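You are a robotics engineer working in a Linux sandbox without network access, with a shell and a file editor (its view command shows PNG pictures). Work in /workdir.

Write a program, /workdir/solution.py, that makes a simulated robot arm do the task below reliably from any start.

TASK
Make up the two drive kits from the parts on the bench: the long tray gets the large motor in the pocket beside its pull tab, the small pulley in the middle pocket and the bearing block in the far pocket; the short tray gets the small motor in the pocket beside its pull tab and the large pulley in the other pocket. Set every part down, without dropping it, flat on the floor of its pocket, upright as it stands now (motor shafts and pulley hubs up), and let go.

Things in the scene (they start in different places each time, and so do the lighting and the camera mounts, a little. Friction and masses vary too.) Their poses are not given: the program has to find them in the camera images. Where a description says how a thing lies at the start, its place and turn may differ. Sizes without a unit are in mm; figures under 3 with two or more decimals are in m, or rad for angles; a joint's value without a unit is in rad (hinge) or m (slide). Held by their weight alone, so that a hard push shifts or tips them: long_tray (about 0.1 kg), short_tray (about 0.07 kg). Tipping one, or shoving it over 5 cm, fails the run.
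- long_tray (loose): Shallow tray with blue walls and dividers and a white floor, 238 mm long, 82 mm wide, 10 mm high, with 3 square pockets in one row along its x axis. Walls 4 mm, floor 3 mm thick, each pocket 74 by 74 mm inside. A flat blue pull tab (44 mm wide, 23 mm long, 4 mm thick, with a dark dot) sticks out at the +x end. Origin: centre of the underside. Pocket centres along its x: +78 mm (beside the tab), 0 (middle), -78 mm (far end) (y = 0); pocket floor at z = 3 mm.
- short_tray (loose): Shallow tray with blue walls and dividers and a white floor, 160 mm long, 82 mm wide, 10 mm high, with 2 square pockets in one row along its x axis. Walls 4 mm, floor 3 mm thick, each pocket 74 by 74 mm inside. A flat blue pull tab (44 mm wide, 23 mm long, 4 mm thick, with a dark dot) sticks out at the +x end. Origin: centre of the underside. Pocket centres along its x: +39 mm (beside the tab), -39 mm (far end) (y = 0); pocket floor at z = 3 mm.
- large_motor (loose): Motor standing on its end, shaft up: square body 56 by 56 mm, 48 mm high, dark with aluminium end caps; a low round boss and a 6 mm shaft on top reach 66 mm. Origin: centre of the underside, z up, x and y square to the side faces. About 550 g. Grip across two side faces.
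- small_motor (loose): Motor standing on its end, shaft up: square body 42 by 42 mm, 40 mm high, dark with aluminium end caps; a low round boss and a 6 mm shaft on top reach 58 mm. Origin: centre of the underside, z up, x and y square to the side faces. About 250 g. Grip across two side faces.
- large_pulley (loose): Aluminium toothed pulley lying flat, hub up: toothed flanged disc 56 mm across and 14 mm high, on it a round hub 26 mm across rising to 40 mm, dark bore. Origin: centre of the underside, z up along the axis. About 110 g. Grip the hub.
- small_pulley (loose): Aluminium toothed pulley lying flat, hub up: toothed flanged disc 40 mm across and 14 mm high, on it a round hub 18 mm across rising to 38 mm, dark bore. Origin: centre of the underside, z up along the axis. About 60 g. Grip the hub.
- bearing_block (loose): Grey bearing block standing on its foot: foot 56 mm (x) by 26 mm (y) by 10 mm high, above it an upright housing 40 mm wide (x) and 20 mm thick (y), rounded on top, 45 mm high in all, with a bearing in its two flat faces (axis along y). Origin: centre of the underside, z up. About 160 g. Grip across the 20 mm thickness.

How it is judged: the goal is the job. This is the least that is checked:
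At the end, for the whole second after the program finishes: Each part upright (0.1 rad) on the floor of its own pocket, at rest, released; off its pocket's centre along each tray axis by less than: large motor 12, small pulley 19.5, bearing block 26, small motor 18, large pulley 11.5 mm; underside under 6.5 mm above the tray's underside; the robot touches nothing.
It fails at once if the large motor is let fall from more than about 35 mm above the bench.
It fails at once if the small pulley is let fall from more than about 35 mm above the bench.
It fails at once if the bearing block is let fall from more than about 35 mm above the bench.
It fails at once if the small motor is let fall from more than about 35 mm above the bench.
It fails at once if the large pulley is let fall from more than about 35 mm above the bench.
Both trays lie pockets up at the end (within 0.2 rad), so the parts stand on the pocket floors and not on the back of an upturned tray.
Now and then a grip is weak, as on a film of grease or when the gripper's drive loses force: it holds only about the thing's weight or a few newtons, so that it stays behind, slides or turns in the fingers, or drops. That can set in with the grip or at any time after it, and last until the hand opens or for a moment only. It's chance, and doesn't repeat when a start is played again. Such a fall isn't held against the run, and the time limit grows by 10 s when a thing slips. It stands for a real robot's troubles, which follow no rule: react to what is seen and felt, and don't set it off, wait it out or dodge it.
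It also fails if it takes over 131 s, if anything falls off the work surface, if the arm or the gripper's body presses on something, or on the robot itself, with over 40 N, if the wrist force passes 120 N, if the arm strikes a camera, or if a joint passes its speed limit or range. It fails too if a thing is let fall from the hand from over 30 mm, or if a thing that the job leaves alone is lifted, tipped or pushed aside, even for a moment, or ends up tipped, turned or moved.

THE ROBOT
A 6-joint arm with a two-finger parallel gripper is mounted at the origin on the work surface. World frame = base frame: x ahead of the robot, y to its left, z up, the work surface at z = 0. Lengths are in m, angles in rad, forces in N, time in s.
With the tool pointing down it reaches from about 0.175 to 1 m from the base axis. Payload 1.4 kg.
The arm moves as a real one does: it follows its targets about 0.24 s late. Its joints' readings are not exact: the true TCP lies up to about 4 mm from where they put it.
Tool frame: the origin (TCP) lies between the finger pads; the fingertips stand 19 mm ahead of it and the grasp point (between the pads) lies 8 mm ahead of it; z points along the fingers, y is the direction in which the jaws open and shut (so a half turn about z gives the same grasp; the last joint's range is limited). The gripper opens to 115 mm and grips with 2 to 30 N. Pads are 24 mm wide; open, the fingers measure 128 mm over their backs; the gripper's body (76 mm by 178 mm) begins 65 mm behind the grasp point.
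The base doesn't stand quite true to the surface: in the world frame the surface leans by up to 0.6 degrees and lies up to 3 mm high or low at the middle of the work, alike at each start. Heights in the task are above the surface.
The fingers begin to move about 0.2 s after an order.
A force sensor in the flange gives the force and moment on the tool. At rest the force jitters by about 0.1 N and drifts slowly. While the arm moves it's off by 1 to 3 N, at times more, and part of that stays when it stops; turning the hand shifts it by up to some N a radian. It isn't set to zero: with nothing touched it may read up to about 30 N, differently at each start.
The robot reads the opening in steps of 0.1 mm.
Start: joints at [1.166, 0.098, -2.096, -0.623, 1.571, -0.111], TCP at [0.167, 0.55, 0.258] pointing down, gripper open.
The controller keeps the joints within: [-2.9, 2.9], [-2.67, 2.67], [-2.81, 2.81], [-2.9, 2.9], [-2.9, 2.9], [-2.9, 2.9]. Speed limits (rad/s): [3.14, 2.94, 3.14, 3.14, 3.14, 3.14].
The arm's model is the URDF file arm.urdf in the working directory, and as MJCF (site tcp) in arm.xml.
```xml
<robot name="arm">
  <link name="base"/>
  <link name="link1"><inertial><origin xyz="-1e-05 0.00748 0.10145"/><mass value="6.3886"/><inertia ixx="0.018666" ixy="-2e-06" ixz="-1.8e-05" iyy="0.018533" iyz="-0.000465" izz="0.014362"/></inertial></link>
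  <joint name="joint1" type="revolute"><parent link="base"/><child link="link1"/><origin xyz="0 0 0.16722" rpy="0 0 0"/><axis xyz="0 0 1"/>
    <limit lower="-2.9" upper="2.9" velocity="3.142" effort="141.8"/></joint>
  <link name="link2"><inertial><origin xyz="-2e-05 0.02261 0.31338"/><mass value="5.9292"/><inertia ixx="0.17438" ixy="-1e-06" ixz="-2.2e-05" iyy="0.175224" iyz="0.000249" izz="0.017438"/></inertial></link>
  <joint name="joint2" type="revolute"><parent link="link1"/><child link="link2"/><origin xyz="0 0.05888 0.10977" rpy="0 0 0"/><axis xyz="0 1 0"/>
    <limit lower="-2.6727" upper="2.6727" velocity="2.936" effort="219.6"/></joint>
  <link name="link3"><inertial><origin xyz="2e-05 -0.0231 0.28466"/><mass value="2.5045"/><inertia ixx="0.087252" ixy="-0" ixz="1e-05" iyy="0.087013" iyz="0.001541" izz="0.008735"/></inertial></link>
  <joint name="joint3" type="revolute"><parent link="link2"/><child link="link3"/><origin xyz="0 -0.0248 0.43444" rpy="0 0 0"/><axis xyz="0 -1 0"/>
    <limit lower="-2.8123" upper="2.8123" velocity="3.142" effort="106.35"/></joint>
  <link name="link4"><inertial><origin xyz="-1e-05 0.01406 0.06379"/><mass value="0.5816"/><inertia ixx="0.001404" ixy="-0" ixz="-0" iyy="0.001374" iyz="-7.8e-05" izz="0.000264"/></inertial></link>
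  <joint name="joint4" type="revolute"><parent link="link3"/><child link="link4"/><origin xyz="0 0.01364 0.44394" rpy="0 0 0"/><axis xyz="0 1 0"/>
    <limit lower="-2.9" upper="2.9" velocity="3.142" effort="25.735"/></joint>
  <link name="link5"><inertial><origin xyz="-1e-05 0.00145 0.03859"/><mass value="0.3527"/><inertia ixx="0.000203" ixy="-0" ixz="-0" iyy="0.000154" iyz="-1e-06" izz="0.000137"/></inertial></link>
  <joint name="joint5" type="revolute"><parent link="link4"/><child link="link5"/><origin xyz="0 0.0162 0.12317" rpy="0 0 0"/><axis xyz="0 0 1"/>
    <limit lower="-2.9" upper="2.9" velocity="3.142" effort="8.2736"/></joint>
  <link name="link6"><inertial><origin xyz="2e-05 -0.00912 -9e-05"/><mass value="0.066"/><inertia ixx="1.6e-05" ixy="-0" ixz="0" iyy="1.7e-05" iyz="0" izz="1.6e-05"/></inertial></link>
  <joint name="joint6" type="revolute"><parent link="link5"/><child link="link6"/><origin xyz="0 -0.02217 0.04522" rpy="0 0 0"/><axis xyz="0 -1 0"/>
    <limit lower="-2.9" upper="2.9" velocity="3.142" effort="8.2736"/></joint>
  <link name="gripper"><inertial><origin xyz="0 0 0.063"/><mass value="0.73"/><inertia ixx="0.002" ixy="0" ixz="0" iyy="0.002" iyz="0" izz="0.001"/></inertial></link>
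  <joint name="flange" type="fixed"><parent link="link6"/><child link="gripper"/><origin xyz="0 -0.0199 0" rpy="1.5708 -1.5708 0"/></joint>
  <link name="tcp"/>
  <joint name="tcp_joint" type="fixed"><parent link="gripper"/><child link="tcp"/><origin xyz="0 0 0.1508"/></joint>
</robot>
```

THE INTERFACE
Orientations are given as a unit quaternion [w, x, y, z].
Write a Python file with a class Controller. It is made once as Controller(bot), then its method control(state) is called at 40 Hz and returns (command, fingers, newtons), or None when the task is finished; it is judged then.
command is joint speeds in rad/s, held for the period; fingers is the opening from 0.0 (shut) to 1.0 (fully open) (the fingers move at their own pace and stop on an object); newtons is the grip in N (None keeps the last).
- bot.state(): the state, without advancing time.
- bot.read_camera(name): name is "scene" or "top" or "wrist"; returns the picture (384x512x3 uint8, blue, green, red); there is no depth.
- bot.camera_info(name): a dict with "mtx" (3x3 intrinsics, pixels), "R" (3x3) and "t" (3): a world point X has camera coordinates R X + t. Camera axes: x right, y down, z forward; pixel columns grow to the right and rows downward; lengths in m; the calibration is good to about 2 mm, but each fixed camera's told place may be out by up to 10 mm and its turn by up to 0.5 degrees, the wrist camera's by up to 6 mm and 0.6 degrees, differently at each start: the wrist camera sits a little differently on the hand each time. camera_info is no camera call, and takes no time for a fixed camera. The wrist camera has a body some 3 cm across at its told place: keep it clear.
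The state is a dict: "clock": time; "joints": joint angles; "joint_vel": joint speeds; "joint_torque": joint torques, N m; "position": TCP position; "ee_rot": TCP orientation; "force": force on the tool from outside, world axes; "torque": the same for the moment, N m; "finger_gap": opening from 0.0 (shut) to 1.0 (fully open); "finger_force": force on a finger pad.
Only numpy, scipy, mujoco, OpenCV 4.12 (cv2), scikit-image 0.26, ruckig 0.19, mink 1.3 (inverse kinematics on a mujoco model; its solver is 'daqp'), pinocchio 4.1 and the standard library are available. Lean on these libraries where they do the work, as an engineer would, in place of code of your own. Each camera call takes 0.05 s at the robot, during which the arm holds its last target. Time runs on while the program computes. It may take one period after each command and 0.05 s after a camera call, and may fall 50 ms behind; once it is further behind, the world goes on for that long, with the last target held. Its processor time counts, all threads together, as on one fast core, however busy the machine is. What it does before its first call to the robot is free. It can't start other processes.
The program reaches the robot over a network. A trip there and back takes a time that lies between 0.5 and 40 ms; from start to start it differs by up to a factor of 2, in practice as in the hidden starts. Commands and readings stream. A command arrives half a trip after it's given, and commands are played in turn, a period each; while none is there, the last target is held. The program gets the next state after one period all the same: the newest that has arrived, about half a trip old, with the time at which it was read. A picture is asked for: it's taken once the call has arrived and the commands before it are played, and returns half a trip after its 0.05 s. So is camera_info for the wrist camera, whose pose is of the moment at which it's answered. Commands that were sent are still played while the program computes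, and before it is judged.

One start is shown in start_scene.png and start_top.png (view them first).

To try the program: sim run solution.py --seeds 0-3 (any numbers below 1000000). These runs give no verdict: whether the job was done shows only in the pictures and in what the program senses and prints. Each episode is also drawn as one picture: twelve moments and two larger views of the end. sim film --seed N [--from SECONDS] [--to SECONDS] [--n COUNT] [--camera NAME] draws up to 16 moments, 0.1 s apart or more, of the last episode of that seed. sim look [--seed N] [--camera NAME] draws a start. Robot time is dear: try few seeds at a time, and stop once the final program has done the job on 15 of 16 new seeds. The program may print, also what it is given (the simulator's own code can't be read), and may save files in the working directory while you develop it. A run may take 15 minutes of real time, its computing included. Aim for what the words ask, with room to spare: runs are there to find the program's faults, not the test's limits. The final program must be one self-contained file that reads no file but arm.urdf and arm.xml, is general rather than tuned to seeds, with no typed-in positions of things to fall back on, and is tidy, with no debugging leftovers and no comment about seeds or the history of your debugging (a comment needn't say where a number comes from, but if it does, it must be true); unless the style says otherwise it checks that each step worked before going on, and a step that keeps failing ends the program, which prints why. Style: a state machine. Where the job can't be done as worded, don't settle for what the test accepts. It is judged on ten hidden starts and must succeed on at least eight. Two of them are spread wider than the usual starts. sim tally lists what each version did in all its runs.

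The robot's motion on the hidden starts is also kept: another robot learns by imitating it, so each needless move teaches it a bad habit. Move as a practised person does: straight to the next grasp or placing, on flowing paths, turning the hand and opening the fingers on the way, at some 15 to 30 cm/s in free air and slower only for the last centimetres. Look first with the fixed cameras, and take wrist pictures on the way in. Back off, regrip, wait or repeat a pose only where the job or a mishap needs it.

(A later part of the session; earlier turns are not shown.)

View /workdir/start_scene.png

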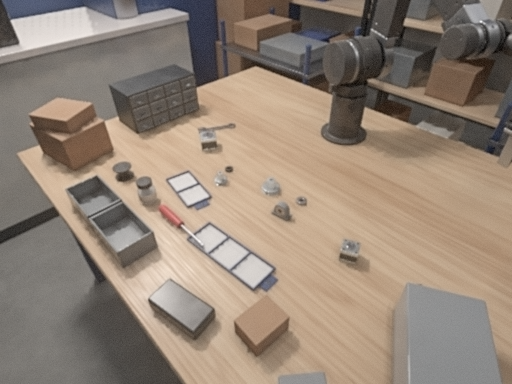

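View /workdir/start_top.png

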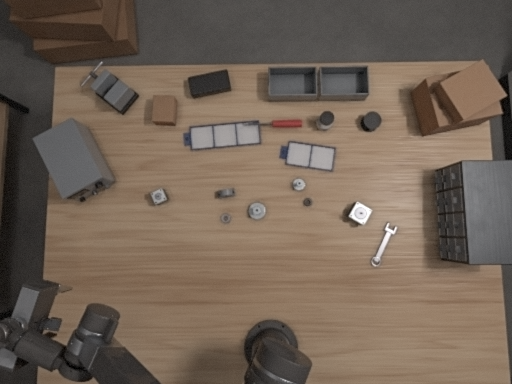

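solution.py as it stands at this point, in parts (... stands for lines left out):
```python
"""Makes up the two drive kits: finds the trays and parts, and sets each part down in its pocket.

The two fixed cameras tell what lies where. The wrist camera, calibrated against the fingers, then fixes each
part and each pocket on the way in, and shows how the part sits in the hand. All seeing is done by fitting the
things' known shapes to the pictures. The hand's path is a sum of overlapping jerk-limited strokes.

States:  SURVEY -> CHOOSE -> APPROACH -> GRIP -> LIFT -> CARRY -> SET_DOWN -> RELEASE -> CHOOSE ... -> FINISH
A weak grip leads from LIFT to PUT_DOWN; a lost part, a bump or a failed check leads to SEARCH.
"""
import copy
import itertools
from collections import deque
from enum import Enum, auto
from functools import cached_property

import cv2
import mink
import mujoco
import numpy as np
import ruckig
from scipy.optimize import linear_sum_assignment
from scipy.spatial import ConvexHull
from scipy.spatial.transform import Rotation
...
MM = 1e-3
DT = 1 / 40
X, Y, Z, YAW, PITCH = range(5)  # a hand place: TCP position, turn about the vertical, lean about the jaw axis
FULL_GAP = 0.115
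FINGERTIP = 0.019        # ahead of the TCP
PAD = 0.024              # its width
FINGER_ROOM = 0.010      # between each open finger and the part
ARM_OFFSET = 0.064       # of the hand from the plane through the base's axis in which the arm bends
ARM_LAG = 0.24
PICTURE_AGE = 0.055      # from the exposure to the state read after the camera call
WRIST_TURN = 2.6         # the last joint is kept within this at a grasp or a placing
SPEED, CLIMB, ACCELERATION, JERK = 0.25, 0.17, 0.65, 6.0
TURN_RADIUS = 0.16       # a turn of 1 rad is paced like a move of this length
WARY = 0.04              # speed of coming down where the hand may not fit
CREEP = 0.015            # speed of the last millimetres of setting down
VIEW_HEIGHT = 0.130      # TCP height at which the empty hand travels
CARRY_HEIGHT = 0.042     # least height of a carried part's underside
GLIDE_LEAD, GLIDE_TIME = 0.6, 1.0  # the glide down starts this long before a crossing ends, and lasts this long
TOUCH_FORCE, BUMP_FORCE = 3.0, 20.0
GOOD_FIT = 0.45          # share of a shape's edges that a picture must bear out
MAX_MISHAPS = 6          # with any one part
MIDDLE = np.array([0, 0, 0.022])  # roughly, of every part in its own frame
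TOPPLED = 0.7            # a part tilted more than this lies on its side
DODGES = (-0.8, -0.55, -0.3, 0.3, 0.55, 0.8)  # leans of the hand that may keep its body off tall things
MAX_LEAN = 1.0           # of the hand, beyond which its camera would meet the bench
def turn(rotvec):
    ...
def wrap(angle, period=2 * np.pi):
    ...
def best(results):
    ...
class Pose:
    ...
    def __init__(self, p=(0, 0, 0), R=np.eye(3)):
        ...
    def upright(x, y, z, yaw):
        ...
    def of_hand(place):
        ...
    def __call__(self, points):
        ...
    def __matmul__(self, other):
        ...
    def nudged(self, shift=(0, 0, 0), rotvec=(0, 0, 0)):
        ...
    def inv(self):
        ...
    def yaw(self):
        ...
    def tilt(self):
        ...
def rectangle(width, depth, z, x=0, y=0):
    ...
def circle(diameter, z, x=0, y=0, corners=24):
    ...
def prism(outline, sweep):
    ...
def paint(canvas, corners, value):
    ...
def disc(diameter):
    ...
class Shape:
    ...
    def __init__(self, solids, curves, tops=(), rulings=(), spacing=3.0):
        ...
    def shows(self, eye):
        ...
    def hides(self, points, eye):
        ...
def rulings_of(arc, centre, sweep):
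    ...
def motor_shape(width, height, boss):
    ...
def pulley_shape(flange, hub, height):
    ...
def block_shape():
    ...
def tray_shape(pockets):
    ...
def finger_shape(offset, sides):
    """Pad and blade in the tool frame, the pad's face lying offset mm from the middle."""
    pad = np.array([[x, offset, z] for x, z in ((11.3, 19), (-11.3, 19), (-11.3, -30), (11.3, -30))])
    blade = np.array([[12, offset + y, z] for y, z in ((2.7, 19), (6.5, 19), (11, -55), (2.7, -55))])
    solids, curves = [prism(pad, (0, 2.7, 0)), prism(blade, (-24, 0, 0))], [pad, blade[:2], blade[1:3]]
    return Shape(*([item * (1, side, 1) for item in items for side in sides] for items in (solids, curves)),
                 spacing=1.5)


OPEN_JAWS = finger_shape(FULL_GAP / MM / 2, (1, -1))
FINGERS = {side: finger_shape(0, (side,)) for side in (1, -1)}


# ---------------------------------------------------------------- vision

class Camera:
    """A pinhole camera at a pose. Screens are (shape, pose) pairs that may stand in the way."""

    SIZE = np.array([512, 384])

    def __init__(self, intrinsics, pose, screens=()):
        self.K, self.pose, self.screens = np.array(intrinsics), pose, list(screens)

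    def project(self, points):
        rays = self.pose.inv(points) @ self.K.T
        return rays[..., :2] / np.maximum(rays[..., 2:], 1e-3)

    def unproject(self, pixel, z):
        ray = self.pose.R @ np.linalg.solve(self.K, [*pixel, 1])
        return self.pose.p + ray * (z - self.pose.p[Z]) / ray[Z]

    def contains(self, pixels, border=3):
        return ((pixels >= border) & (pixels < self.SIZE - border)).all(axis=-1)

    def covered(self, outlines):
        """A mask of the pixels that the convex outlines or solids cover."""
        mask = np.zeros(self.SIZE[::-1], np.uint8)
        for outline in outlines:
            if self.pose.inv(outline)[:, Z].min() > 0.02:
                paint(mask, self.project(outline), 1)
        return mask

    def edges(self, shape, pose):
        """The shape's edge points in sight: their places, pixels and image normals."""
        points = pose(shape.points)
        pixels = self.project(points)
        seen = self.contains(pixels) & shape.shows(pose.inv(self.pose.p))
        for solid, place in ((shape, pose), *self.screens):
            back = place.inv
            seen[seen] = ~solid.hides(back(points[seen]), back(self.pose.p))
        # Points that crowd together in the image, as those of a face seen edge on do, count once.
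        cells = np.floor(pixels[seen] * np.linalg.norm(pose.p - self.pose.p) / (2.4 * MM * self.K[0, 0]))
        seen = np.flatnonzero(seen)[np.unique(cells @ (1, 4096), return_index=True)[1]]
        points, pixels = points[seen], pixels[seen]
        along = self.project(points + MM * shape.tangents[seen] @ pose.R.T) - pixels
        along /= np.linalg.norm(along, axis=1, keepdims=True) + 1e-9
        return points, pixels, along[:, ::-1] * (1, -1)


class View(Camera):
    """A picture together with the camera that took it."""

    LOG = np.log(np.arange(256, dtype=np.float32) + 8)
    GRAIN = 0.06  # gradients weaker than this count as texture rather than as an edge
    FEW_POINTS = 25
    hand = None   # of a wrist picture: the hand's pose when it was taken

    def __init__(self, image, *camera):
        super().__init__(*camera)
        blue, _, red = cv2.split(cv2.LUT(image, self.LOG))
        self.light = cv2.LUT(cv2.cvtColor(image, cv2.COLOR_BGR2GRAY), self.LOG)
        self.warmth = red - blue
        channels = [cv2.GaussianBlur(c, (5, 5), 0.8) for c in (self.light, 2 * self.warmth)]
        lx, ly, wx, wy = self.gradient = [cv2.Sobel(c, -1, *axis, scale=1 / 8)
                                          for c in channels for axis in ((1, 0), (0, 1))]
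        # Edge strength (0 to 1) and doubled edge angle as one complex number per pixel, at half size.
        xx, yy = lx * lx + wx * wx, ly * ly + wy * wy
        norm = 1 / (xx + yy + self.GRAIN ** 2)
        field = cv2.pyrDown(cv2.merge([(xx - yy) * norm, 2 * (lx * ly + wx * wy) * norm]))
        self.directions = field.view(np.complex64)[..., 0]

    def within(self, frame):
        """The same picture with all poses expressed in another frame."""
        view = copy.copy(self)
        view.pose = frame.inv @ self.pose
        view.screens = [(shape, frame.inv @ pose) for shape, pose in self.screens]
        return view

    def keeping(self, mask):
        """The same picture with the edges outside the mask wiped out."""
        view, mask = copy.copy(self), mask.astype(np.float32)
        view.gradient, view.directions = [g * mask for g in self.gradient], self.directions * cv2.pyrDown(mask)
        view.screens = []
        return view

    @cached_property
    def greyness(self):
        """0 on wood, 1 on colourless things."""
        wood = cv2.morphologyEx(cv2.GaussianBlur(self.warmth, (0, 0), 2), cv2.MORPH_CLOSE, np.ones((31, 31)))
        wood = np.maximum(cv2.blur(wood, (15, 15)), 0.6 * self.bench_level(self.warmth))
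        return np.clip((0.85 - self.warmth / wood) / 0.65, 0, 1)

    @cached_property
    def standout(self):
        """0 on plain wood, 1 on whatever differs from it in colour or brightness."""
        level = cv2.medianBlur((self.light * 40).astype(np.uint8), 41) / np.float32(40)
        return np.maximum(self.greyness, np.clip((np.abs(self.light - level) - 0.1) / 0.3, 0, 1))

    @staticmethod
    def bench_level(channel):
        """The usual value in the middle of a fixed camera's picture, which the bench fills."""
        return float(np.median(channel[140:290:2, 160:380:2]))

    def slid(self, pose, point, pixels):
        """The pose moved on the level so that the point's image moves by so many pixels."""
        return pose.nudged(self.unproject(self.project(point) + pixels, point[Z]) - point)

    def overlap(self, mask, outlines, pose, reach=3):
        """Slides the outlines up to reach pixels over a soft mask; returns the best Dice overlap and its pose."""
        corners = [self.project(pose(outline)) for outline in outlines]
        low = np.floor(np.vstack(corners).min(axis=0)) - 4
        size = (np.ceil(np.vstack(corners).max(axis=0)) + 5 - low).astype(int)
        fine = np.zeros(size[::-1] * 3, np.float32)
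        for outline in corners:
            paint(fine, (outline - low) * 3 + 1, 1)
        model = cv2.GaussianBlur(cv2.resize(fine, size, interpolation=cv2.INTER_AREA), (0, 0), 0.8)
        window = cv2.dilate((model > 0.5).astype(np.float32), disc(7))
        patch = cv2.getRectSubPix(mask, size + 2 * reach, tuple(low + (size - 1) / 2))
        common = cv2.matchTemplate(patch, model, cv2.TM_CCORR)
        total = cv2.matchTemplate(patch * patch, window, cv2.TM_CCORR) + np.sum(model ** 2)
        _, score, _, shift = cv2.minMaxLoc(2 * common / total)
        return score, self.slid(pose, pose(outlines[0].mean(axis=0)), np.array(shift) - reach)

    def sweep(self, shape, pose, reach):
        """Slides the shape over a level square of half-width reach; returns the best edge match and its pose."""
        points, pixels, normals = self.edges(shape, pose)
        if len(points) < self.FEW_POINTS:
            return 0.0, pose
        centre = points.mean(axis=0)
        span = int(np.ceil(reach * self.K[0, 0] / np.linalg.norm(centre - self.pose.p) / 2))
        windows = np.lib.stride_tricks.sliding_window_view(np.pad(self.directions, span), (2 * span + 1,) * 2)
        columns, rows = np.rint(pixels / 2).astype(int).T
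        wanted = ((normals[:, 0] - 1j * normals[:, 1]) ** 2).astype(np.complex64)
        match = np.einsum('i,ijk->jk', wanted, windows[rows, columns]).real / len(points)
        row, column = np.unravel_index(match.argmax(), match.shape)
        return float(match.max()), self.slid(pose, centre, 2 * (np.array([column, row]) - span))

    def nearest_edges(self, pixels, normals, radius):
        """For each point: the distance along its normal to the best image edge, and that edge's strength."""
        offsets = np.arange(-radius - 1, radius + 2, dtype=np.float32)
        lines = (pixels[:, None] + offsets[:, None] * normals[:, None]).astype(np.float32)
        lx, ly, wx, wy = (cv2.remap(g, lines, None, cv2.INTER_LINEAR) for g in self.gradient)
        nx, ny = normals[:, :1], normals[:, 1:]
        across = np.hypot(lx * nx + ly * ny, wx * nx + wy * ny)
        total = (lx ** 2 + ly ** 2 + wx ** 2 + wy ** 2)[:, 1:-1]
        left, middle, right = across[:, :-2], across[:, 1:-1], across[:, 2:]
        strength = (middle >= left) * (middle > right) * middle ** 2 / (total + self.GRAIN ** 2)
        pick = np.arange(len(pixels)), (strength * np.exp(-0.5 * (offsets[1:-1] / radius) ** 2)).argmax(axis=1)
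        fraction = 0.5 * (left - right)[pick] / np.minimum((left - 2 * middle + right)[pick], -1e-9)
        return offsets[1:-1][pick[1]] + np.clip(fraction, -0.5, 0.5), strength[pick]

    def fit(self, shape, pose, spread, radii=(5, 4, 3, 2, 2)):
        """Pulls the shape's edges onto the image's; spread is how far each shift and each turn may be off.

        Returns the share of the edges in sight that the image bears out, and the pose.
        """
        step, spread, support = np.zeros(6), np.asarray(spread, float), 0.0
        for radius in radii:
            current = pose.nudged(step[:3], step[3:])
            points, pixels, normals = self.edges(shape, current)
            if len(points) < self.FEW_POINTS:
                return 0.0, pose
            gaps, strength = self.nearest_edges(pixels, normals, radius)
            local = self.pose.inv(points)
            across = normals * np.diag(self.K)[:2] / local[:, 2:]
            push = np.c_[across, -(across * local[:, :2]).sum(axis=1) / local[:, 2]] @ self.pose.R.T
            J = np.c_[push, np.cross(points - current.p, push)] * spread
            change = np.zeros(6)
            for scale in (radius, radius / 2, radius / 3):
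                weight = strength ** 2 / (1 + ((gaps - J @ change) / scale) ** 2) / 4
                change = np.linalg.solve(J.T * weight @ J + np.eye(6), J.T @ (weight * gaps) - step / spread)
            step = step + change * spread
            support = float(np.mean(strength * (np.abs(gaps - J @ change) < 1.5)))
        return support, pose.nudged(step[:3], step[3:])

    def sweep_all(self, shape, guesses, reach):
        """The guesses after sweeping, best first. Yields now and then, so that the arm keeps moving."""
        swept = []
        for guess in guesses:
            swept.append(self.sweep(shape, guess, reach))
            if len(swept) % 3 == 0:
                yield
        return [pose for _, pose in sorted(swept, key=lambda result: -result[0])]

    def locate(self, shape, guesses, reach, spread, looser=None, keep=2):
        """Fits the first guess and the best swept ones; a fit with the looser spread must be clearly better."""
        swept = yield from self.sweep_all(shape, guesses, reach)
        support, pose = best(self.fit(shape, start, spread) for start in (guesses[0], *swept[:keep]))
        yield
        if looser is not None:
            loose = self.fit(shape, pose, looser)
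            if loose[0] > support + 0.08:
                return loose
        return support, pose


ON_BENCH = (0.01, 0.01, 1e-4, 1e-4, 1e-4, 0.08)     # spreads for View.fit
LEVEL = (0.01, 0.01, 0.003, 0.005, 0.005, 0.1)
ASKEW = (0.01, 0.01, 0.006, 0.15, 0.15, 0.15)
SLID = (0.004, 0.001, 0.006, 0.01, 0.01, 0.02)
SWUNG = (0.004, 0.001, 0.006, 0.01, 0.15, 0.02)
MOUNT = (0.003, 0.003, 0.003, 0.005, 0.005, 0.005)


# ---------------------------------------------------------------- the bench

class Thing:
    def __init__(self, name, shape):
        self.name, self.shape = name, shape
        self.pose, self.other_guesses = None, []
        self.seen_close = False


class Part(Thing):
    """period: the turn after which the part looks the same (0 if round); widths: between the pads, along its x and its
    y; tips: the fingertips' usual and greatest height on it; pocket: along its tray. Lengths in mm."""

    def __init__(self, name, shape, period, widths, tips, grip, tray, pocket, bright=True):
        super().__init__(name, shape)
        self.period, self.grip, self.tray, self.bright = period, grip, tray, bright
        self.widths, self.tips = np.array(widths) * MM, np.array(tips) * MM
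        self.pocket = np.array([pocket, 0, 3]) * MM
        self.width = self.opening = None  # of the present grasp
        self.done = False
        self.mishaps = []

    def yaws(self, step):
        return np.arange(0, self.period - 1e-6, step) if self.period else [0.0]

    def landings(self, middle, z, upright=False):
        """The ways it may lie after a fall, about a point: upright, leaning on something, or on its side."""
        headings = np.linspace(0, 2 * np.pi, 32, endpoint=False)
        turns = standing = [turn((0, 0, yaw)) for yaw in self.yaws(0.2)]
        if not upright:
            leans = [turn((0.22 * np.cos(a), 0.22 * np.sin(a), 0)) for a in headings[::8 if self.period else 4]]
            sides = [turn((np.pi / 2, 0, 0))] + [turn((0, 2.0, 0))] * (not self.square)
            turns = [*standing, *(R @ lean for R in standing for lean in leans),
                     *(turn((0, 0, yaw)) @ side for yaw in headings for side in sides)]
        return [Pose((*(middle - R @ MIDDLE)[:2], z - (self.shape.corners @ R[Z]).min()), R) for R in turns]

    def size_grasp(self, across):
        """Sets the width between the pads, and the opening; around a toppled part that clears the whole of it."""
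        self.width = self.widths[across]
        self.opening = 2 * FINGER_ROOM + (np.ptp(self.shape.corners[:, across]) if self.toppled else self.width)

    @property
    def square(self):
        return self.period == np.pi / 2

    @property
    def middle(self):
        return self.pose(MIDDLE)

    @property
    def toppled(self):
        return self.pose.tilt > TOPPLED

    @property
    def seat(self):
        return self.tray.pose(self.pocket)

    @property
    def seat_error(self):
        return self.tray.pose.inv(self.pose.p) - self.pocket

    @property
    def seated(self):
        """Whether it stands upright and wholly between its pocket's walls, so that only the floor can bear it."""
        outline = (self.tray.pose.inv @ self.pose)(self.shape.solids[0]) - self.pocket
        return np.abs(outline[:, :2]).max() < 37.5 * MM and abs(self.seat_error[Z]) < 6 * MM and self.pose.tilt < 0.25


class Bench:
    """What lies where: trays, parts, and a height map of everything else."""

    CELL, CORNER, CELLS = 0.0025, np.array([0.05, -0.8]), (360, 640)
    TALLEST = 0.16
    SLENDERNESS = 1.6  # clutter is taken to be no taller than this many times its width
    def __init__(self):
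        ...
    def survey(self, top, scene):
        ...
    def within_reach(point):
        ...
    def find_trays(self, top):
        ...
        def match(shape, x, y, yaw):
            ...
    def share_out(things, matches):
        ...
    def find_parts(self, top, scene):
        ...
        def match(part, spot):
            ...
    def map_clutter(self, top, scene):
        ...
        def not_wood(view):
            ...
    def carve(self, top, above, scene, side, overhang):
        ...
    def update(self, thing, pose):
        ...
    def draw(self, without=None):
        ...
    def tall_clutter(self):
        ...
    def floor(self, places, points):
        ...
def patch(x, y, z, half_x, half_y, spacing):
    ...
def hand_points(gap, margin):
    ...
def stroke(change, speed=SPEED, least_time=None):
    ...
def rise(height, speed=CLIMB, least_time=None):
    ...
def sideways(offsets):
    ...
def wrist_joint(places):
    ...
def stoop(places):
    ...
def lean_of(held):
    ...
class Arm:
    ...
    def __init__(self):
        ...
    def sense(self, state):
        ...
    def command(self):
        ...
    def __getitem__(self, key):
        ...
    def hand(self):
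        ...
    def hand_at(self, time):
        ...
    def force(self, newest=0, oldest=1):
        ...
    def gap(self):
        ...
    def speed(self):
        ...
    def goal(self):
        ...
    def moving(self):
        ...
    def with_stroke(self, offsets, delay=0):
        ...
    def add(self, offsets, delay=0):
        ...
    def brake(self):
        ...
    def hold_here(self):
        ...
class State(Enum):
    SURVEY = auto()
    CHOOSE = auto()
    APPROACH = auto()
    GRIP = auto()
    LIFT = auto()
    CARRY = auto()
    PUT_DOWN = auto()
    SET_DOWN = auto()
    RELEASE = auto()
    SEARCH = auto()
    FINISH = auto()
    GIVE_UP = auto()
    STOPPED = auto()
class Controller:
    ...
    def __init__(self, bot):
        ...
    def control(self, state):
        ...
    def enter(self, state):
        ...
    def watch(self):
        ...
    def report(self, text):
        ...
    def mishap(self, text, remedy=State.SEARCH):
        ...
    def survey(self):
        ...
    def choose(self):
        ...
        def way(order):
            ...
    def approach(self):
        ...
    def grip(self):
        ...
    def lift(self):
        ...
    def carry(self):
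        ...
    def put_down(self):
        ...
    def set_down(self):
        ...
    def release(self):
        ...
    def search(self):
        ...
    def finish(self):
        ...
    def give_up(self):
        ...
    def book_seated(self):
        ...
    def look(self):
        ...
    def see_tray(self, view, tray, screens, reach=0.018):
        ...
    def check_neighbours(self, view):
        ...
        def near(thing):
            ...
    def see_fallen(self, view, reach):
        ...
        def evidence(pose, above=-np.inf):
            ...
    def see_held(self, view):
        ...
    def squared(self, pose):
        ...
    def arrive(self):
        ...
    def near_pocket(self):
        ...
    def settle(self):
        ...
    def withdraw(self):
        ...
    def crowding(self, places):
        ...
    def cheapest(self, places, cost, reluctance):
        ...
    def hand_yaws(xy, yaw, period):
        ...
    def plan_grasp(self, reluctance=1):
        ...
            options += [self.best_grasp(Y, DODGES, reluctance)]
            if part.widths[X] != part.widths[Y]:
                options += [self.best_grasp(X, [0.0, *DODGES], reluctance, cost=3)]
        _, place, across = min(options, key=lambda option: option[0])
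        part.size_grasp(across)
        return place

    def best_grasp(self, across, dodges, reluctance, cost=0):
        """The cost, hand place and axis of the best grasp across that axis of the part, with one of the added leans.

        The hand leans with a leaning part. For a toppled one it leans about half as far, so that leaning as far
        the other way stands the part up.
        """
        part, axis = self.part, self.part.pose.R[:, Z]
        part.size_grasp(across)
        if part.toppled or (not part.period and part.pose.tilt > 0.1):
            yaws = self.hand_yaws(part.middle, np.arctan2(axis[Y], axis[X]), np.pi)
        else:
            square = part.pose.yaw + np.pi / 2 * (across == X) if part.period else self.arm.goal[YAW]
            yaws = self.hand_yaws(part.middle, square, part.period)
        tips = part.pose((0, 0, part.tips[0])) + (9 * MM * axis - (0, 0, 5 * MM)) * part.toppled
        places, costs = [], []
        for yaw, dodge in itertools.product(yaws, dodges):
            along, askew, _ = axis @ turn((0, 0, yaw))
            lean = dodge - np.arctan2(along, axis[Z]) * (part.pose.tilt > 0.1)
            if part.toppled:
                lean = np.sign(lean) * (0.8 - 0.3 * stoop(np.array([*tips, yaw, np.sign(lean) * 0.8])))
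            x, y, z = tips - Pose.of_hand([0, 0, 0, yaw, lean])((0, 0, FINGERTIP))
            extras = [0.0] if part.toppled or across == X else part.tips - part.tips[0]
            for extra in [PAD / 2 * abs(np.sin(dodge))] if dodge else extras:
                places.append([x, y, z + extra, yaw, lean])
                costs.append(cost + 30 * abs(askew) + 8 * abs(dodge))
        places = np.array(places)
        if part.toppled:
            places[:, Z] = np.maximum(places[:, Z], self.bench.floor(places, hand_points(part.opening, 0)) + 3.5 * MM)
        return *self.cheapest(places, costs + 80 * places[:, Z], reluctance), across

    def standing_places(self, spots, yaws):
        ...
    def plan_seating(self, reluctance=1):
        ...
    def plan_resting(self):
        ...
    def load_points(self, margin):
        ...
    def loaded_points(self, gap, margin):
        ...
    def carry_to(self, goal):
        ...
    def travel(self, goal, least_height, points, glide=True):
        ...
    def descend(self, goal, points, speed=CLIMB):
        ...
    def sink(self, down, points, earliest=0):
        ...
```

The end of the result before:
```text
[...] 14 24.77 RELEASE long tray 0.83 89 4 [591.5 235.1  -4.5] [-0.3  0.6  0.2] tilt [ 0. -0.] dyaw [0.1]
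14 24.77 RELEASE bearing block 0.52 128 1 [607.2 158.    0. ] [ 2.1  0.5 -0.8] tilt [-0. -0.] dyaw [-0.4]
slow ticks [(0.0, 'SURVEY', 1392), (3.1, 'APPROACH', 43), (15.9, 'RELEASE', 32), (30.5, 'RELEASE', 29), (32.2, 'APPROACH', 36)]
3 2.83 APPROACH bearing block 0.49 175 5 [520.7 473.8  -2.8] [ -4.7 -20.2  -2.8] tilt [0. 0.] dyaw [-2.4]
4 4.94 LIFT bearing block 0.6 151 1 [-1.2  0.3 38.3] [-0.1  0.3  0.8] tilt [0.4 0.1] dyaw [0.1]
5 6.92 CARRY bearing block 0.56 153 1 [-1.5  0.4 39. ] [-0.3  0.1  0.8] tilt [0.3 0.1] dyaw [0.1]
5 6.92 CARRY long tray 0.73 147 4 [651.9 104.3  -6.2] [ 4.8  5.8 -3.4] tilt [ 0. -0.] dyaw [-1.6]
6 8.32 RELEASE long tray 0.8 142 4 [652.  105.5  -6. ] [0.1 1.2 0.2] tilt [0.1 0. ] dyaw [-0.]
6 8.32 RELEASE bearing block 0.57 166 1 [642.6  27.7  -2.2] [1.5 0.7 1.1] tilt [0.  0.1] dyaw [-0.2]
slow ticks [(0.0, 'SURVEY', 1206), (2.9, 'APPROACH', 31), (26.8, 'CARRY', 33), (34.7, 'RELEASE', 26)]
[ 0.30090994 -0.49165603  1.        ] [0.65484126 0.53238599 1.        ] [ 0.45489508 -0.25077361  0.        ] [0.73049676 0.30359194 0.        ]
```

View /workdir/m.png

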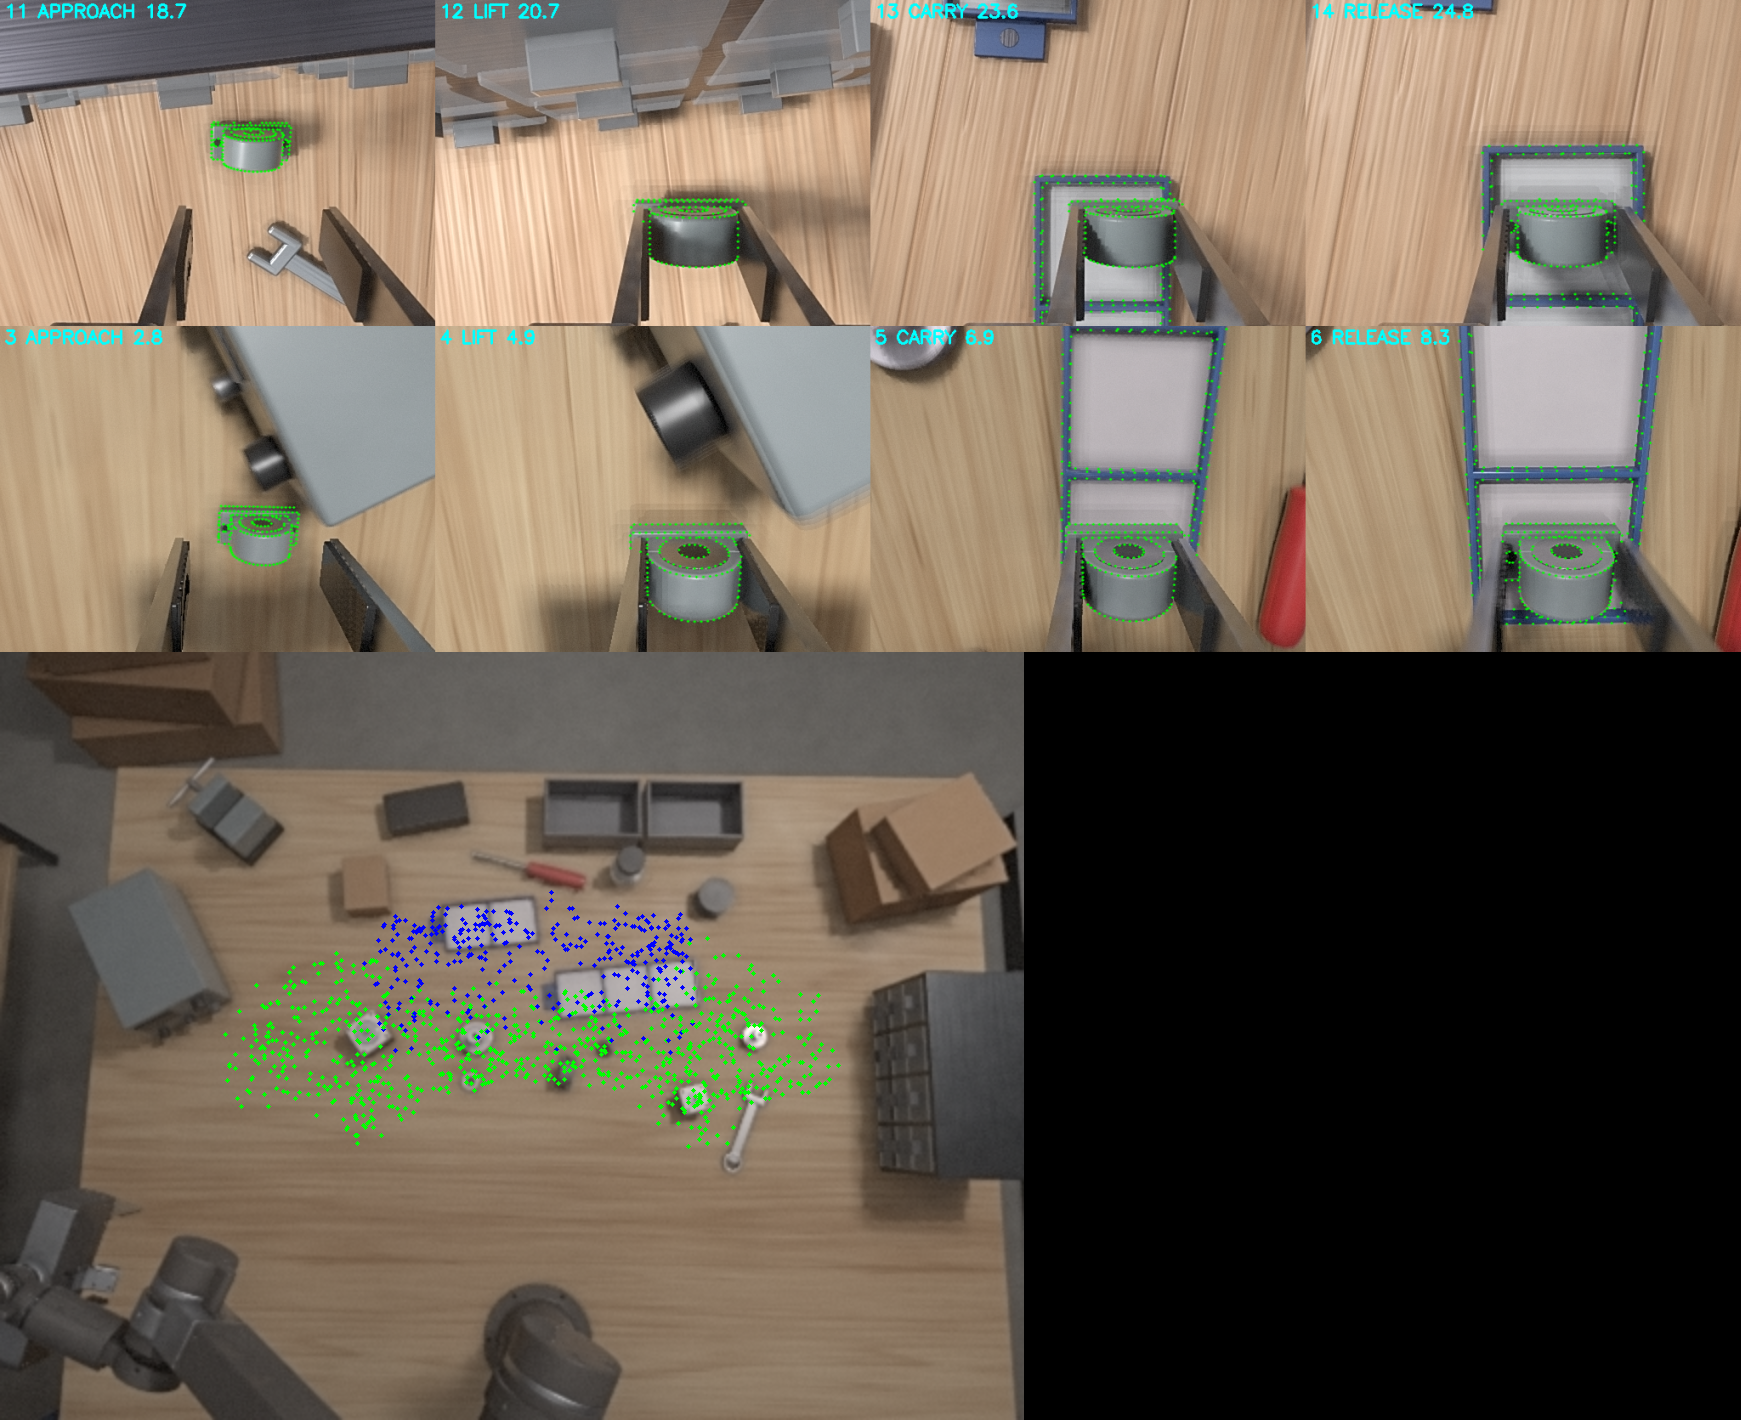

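```bash
cd /workdir && python - <<'E'
s=open('solution.py').read()
def rep(a,b):
    global s
    assert s.count(a)==1,(s.count(a),a)
    s=s.replace(a,b)
rep("""A weak grip leads from LIFT to PUT_DOWN; a lost part, a bump or a failed check leads to SEARCH.
""","""A weak grip, or a part that has to be stood up, leads to PUT_DOWN -> SET_DOWN -> RELEASE and a fresh grip.
A lost part, a bump or a failed check leads to SEARCH. Too many mishaps with one part lead to GIVE_UP.
""")
rep("TALLEST = 0.16\n","TALLEST = 0.17\n")
open('solution.py','w').write(s)
E
awk 'length>120{print FILENAME": "FNR": "length}' solution.py; python -m pyflakes solution.py 2>&1 | head; python - <<'E'
import re,collections
s=open('/workdir/solution.py').read()
w=collections.Counter(re.findall(r'[A-Za-z_]\w+',s))
names=set(re.findall(r'def (\w+)',s))|set(re.findall(r'\b([A-Z_]{3,})\b',s))|set(re.findall(r'self\.(\w+)',s))|set(re.findall(r'import (\w+)',s))
print([n for n in names if w[n]<2])
E
sed -n 1,52p solution.py; grep -n "def best_grasp" -B18 -A32 solution.py
```

```text
['MORPH_OPEN', 'numpy', 'set_down', 'INTER_NEAREST', 'INTER_LINEAR', 'choose', 'p', 'R', 'search', '__getitem__', 'INTER_AREA', 'release', 'carry', 'K', 'WARP_INVERSE_MAP', 'put_down', 'approach', 'MORPH_ELLIPSE', '__matmul__', 'give_up', '__call__', 'lift', 'finish']
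"""Makes up the two drive kits: finds the trays and parts, and sets each part down in its pocket.

The two fixed cameras tell what lies where. The wrist camera, calibrated against the fingers, then fixes each
part and each pocket on the way in, and shows how the part sits in the hand. All seeing is done by fitting the
things' known shapes to the pictures. The hand's path is a sum of overlapping jerk-limited strokes.

States:  SURVEY -> CHOOSE -> APPROACH -> GRIP -> LIFT -> CARRY -> SET_DOWN -> RELEASE -> CHOOSE ... -> FINISH
A weak grip, or a part that has to be stood up, leads to PUT_DOWN -> SET_DOWN -> RELEASE and a fresh grip.
A lost part, a bump or a failed check leads to SEARCH. Too many mishaps with one part lead to GIVE_UP.
"""
import copy
import itertools
from collections import deque
from enum import Enum, auto
from functools import cached_property

import cv2
import mink
import mujoco
import numpy as np
import ruckig
from scipy.optimize import linear_sum_assignment
from scipy.spatial import ConvexHull
from scipy.spatial.transform import Rotation

cv2.setNumThreads(1)

MM = 1e-3
DT = 1 / 40
X, Y, Z, YAW, PITCH = range(5)  # a hand place: TCP position, turn about the vertical, lean about the jaw axis

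FULL_GAP = 0.115
FINGERTIP = 0.019        # ahead of the TCP
PAD = 0.024              # its width
FINGER_ROOM = 0.010      # between each open finger and the part
ARM_OFFSET = 0.064       # of the hand from the plane through the base's axis in which the arm bends
ARM_LAG = 0.24
PICTURE_AGE = 0.055      # from the exposure to the state read after the camera call
WRIST_TURN = 2.6         # the last joint is kept within this at a grasp or a placing

SPEED, CLIMB, ACCELERATION, JERK = 0.25, 0.17, 0.65, 6.0
TURN_RADIUS = 0.16       # a turn of 1 rad is paced like a move of this length
WARY = 0.04              # speed of coming down where the hand may not fit
CREEP = 0.015            # speed of the last millimetres of setting down
VIEW_HEIGHT = 0.130      # TCP height at which the empty hand travels
CARRY_HEIGHT = 0.042     # least height of a carried part's underside
GLIDE_LEAD, GLIDE_TIME = 0.6, 1.0  # the glide down starts this long before a crossing ends, and lasts this long
TOUCH_FORCE, BUMP_FORCE = 3.0, 20.0
GOOD_FIT = 0.45          # share of a shape's edges that a picture must bear out
MAX_MISHAPS = 6          # with any one part
MIDDLE = np.array([0, 0, 0.022])  # roughly, of every part in its own frame
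TOPPLED = 0.7            # a part tilted more than this lies on its side
1208-        return yaws[np.abs(wrist_joint(np.array([*xy[:2], 0, 0, 0])) - yaws) < WRIST_TURN]
1209-
1210-    def plan_grasp(self, reluctance=1):
1211-        """The hand place for gripping the part: low on it, clear of other things, and with little turning.
1212-
1213-        Where something tall stands too close, the hand leans away from it, or takes the block by its narrow sides.
1214-        """
1215-        part = self.part
1216-        self.bench.draw(without=part)
1217-        options = [self.best_grasp(X if abs(part.pose.R[Z, Y]) > 0.7 else Y, [0.0], reluctance)]
1218-        if part.pose.tilt < 0.1 and self.crowding(options[0][1][None]) > 4:
1219-            options += [self.best_grasp(Y, DODGES, reluctance)]
1220-            if part.widths[X] != part.widths[Y]:
1221-                options += [self.best_grasp(X, [0.0, *DODGES], reluctance, cost=3)]
1222-        _, place, across = min(options, key=lambda option: option[0])
1223-        part.size_grasp(across)
1224-        return place
1225-
1226:    def best_grasp(self, across, dodges, reluctance, cost=0):
1227-        """The cost, hand place and axis of the best grasp across that axis of the part, with one of the added leans.
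1228-
1229-        The hand leans with a leaning part. For a toppled one it leans about half as far, so that leaning as far
1230-        the other way stands the part up.
1231-        """
1232-        part, axis = self.part, self.part.pose.R[:, Z]
1233-        part.size_grasp(across)
1234-        if part.toppled or (not part.period and part.pose.tilt > 0.1):
1235-            yaws = self.hand_yaws(part.middle, np.arctan2(axis[Y], axis[X]), np.pi)
1236-        else:
1237-            square = part.pose.yaw + np.pi / 2 * (across == X) if part.period else self.arm.goal[YAW]
1238-            yaws = self.hand_yaws(part.middle, square, part.period)
1239-        tips = part.pose((0, 0, part.tips[0])) + (9 * MM * axis - (0, 0, 5 * MM)) * part.toppled
1240-        places, costs = [], []
1241-        for yaw, dodge in itertools.product(yaws, dodges):
1242-            along, askew, _ = axis @ turn((0, 0, yaw))
1243-            lean = dodge - np.arctan2(along, axis[Z]) * (part.pose.tilt > 0.1)
1244-            if part.toppled:
1245-                lean = np.sign(lean) * (0.8 - 0.3 * stoop(np.array([*tips, yaw, np.sign(lean) * 0.8])))
1246-            x, y, z = tips - Pose.of_hand([0, 0, 0, yaw, lean])((0, 0, FINGERTIP))
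1247-            extras = [0.0] if part.toppled or across == X else part.tips - part.tips[0]
1248-            for extra in [PAD / 2 * abs(np.sin(dodge))] if dodge else extras:
1249-                places.append([x, y, z + extra, yaw, lean])
1250-                costs.append(cost + 30 * abs(askew) + 8 * abs(dodge))
1251-        places = np.array(places)
1252-        if part.toppled:
1253-            places[:, Z] = np.maximum(places[:, Z], self.bench.floor(places, hand_points(part.opening, 0)) + 3.5 * MM)
1254-        return *self.cheapest(places, costs + 80 * places[:, Z], reluctance), across
1255-
1256-    def standing_places(self, spots, yaws):
1257-        """The hand places that stand the held part upright on each spot, with each turn of the hand."""
1258-        lean = np.clip(lean_of(self.held), -MAX_LEAN, MAX_LEAN)
```

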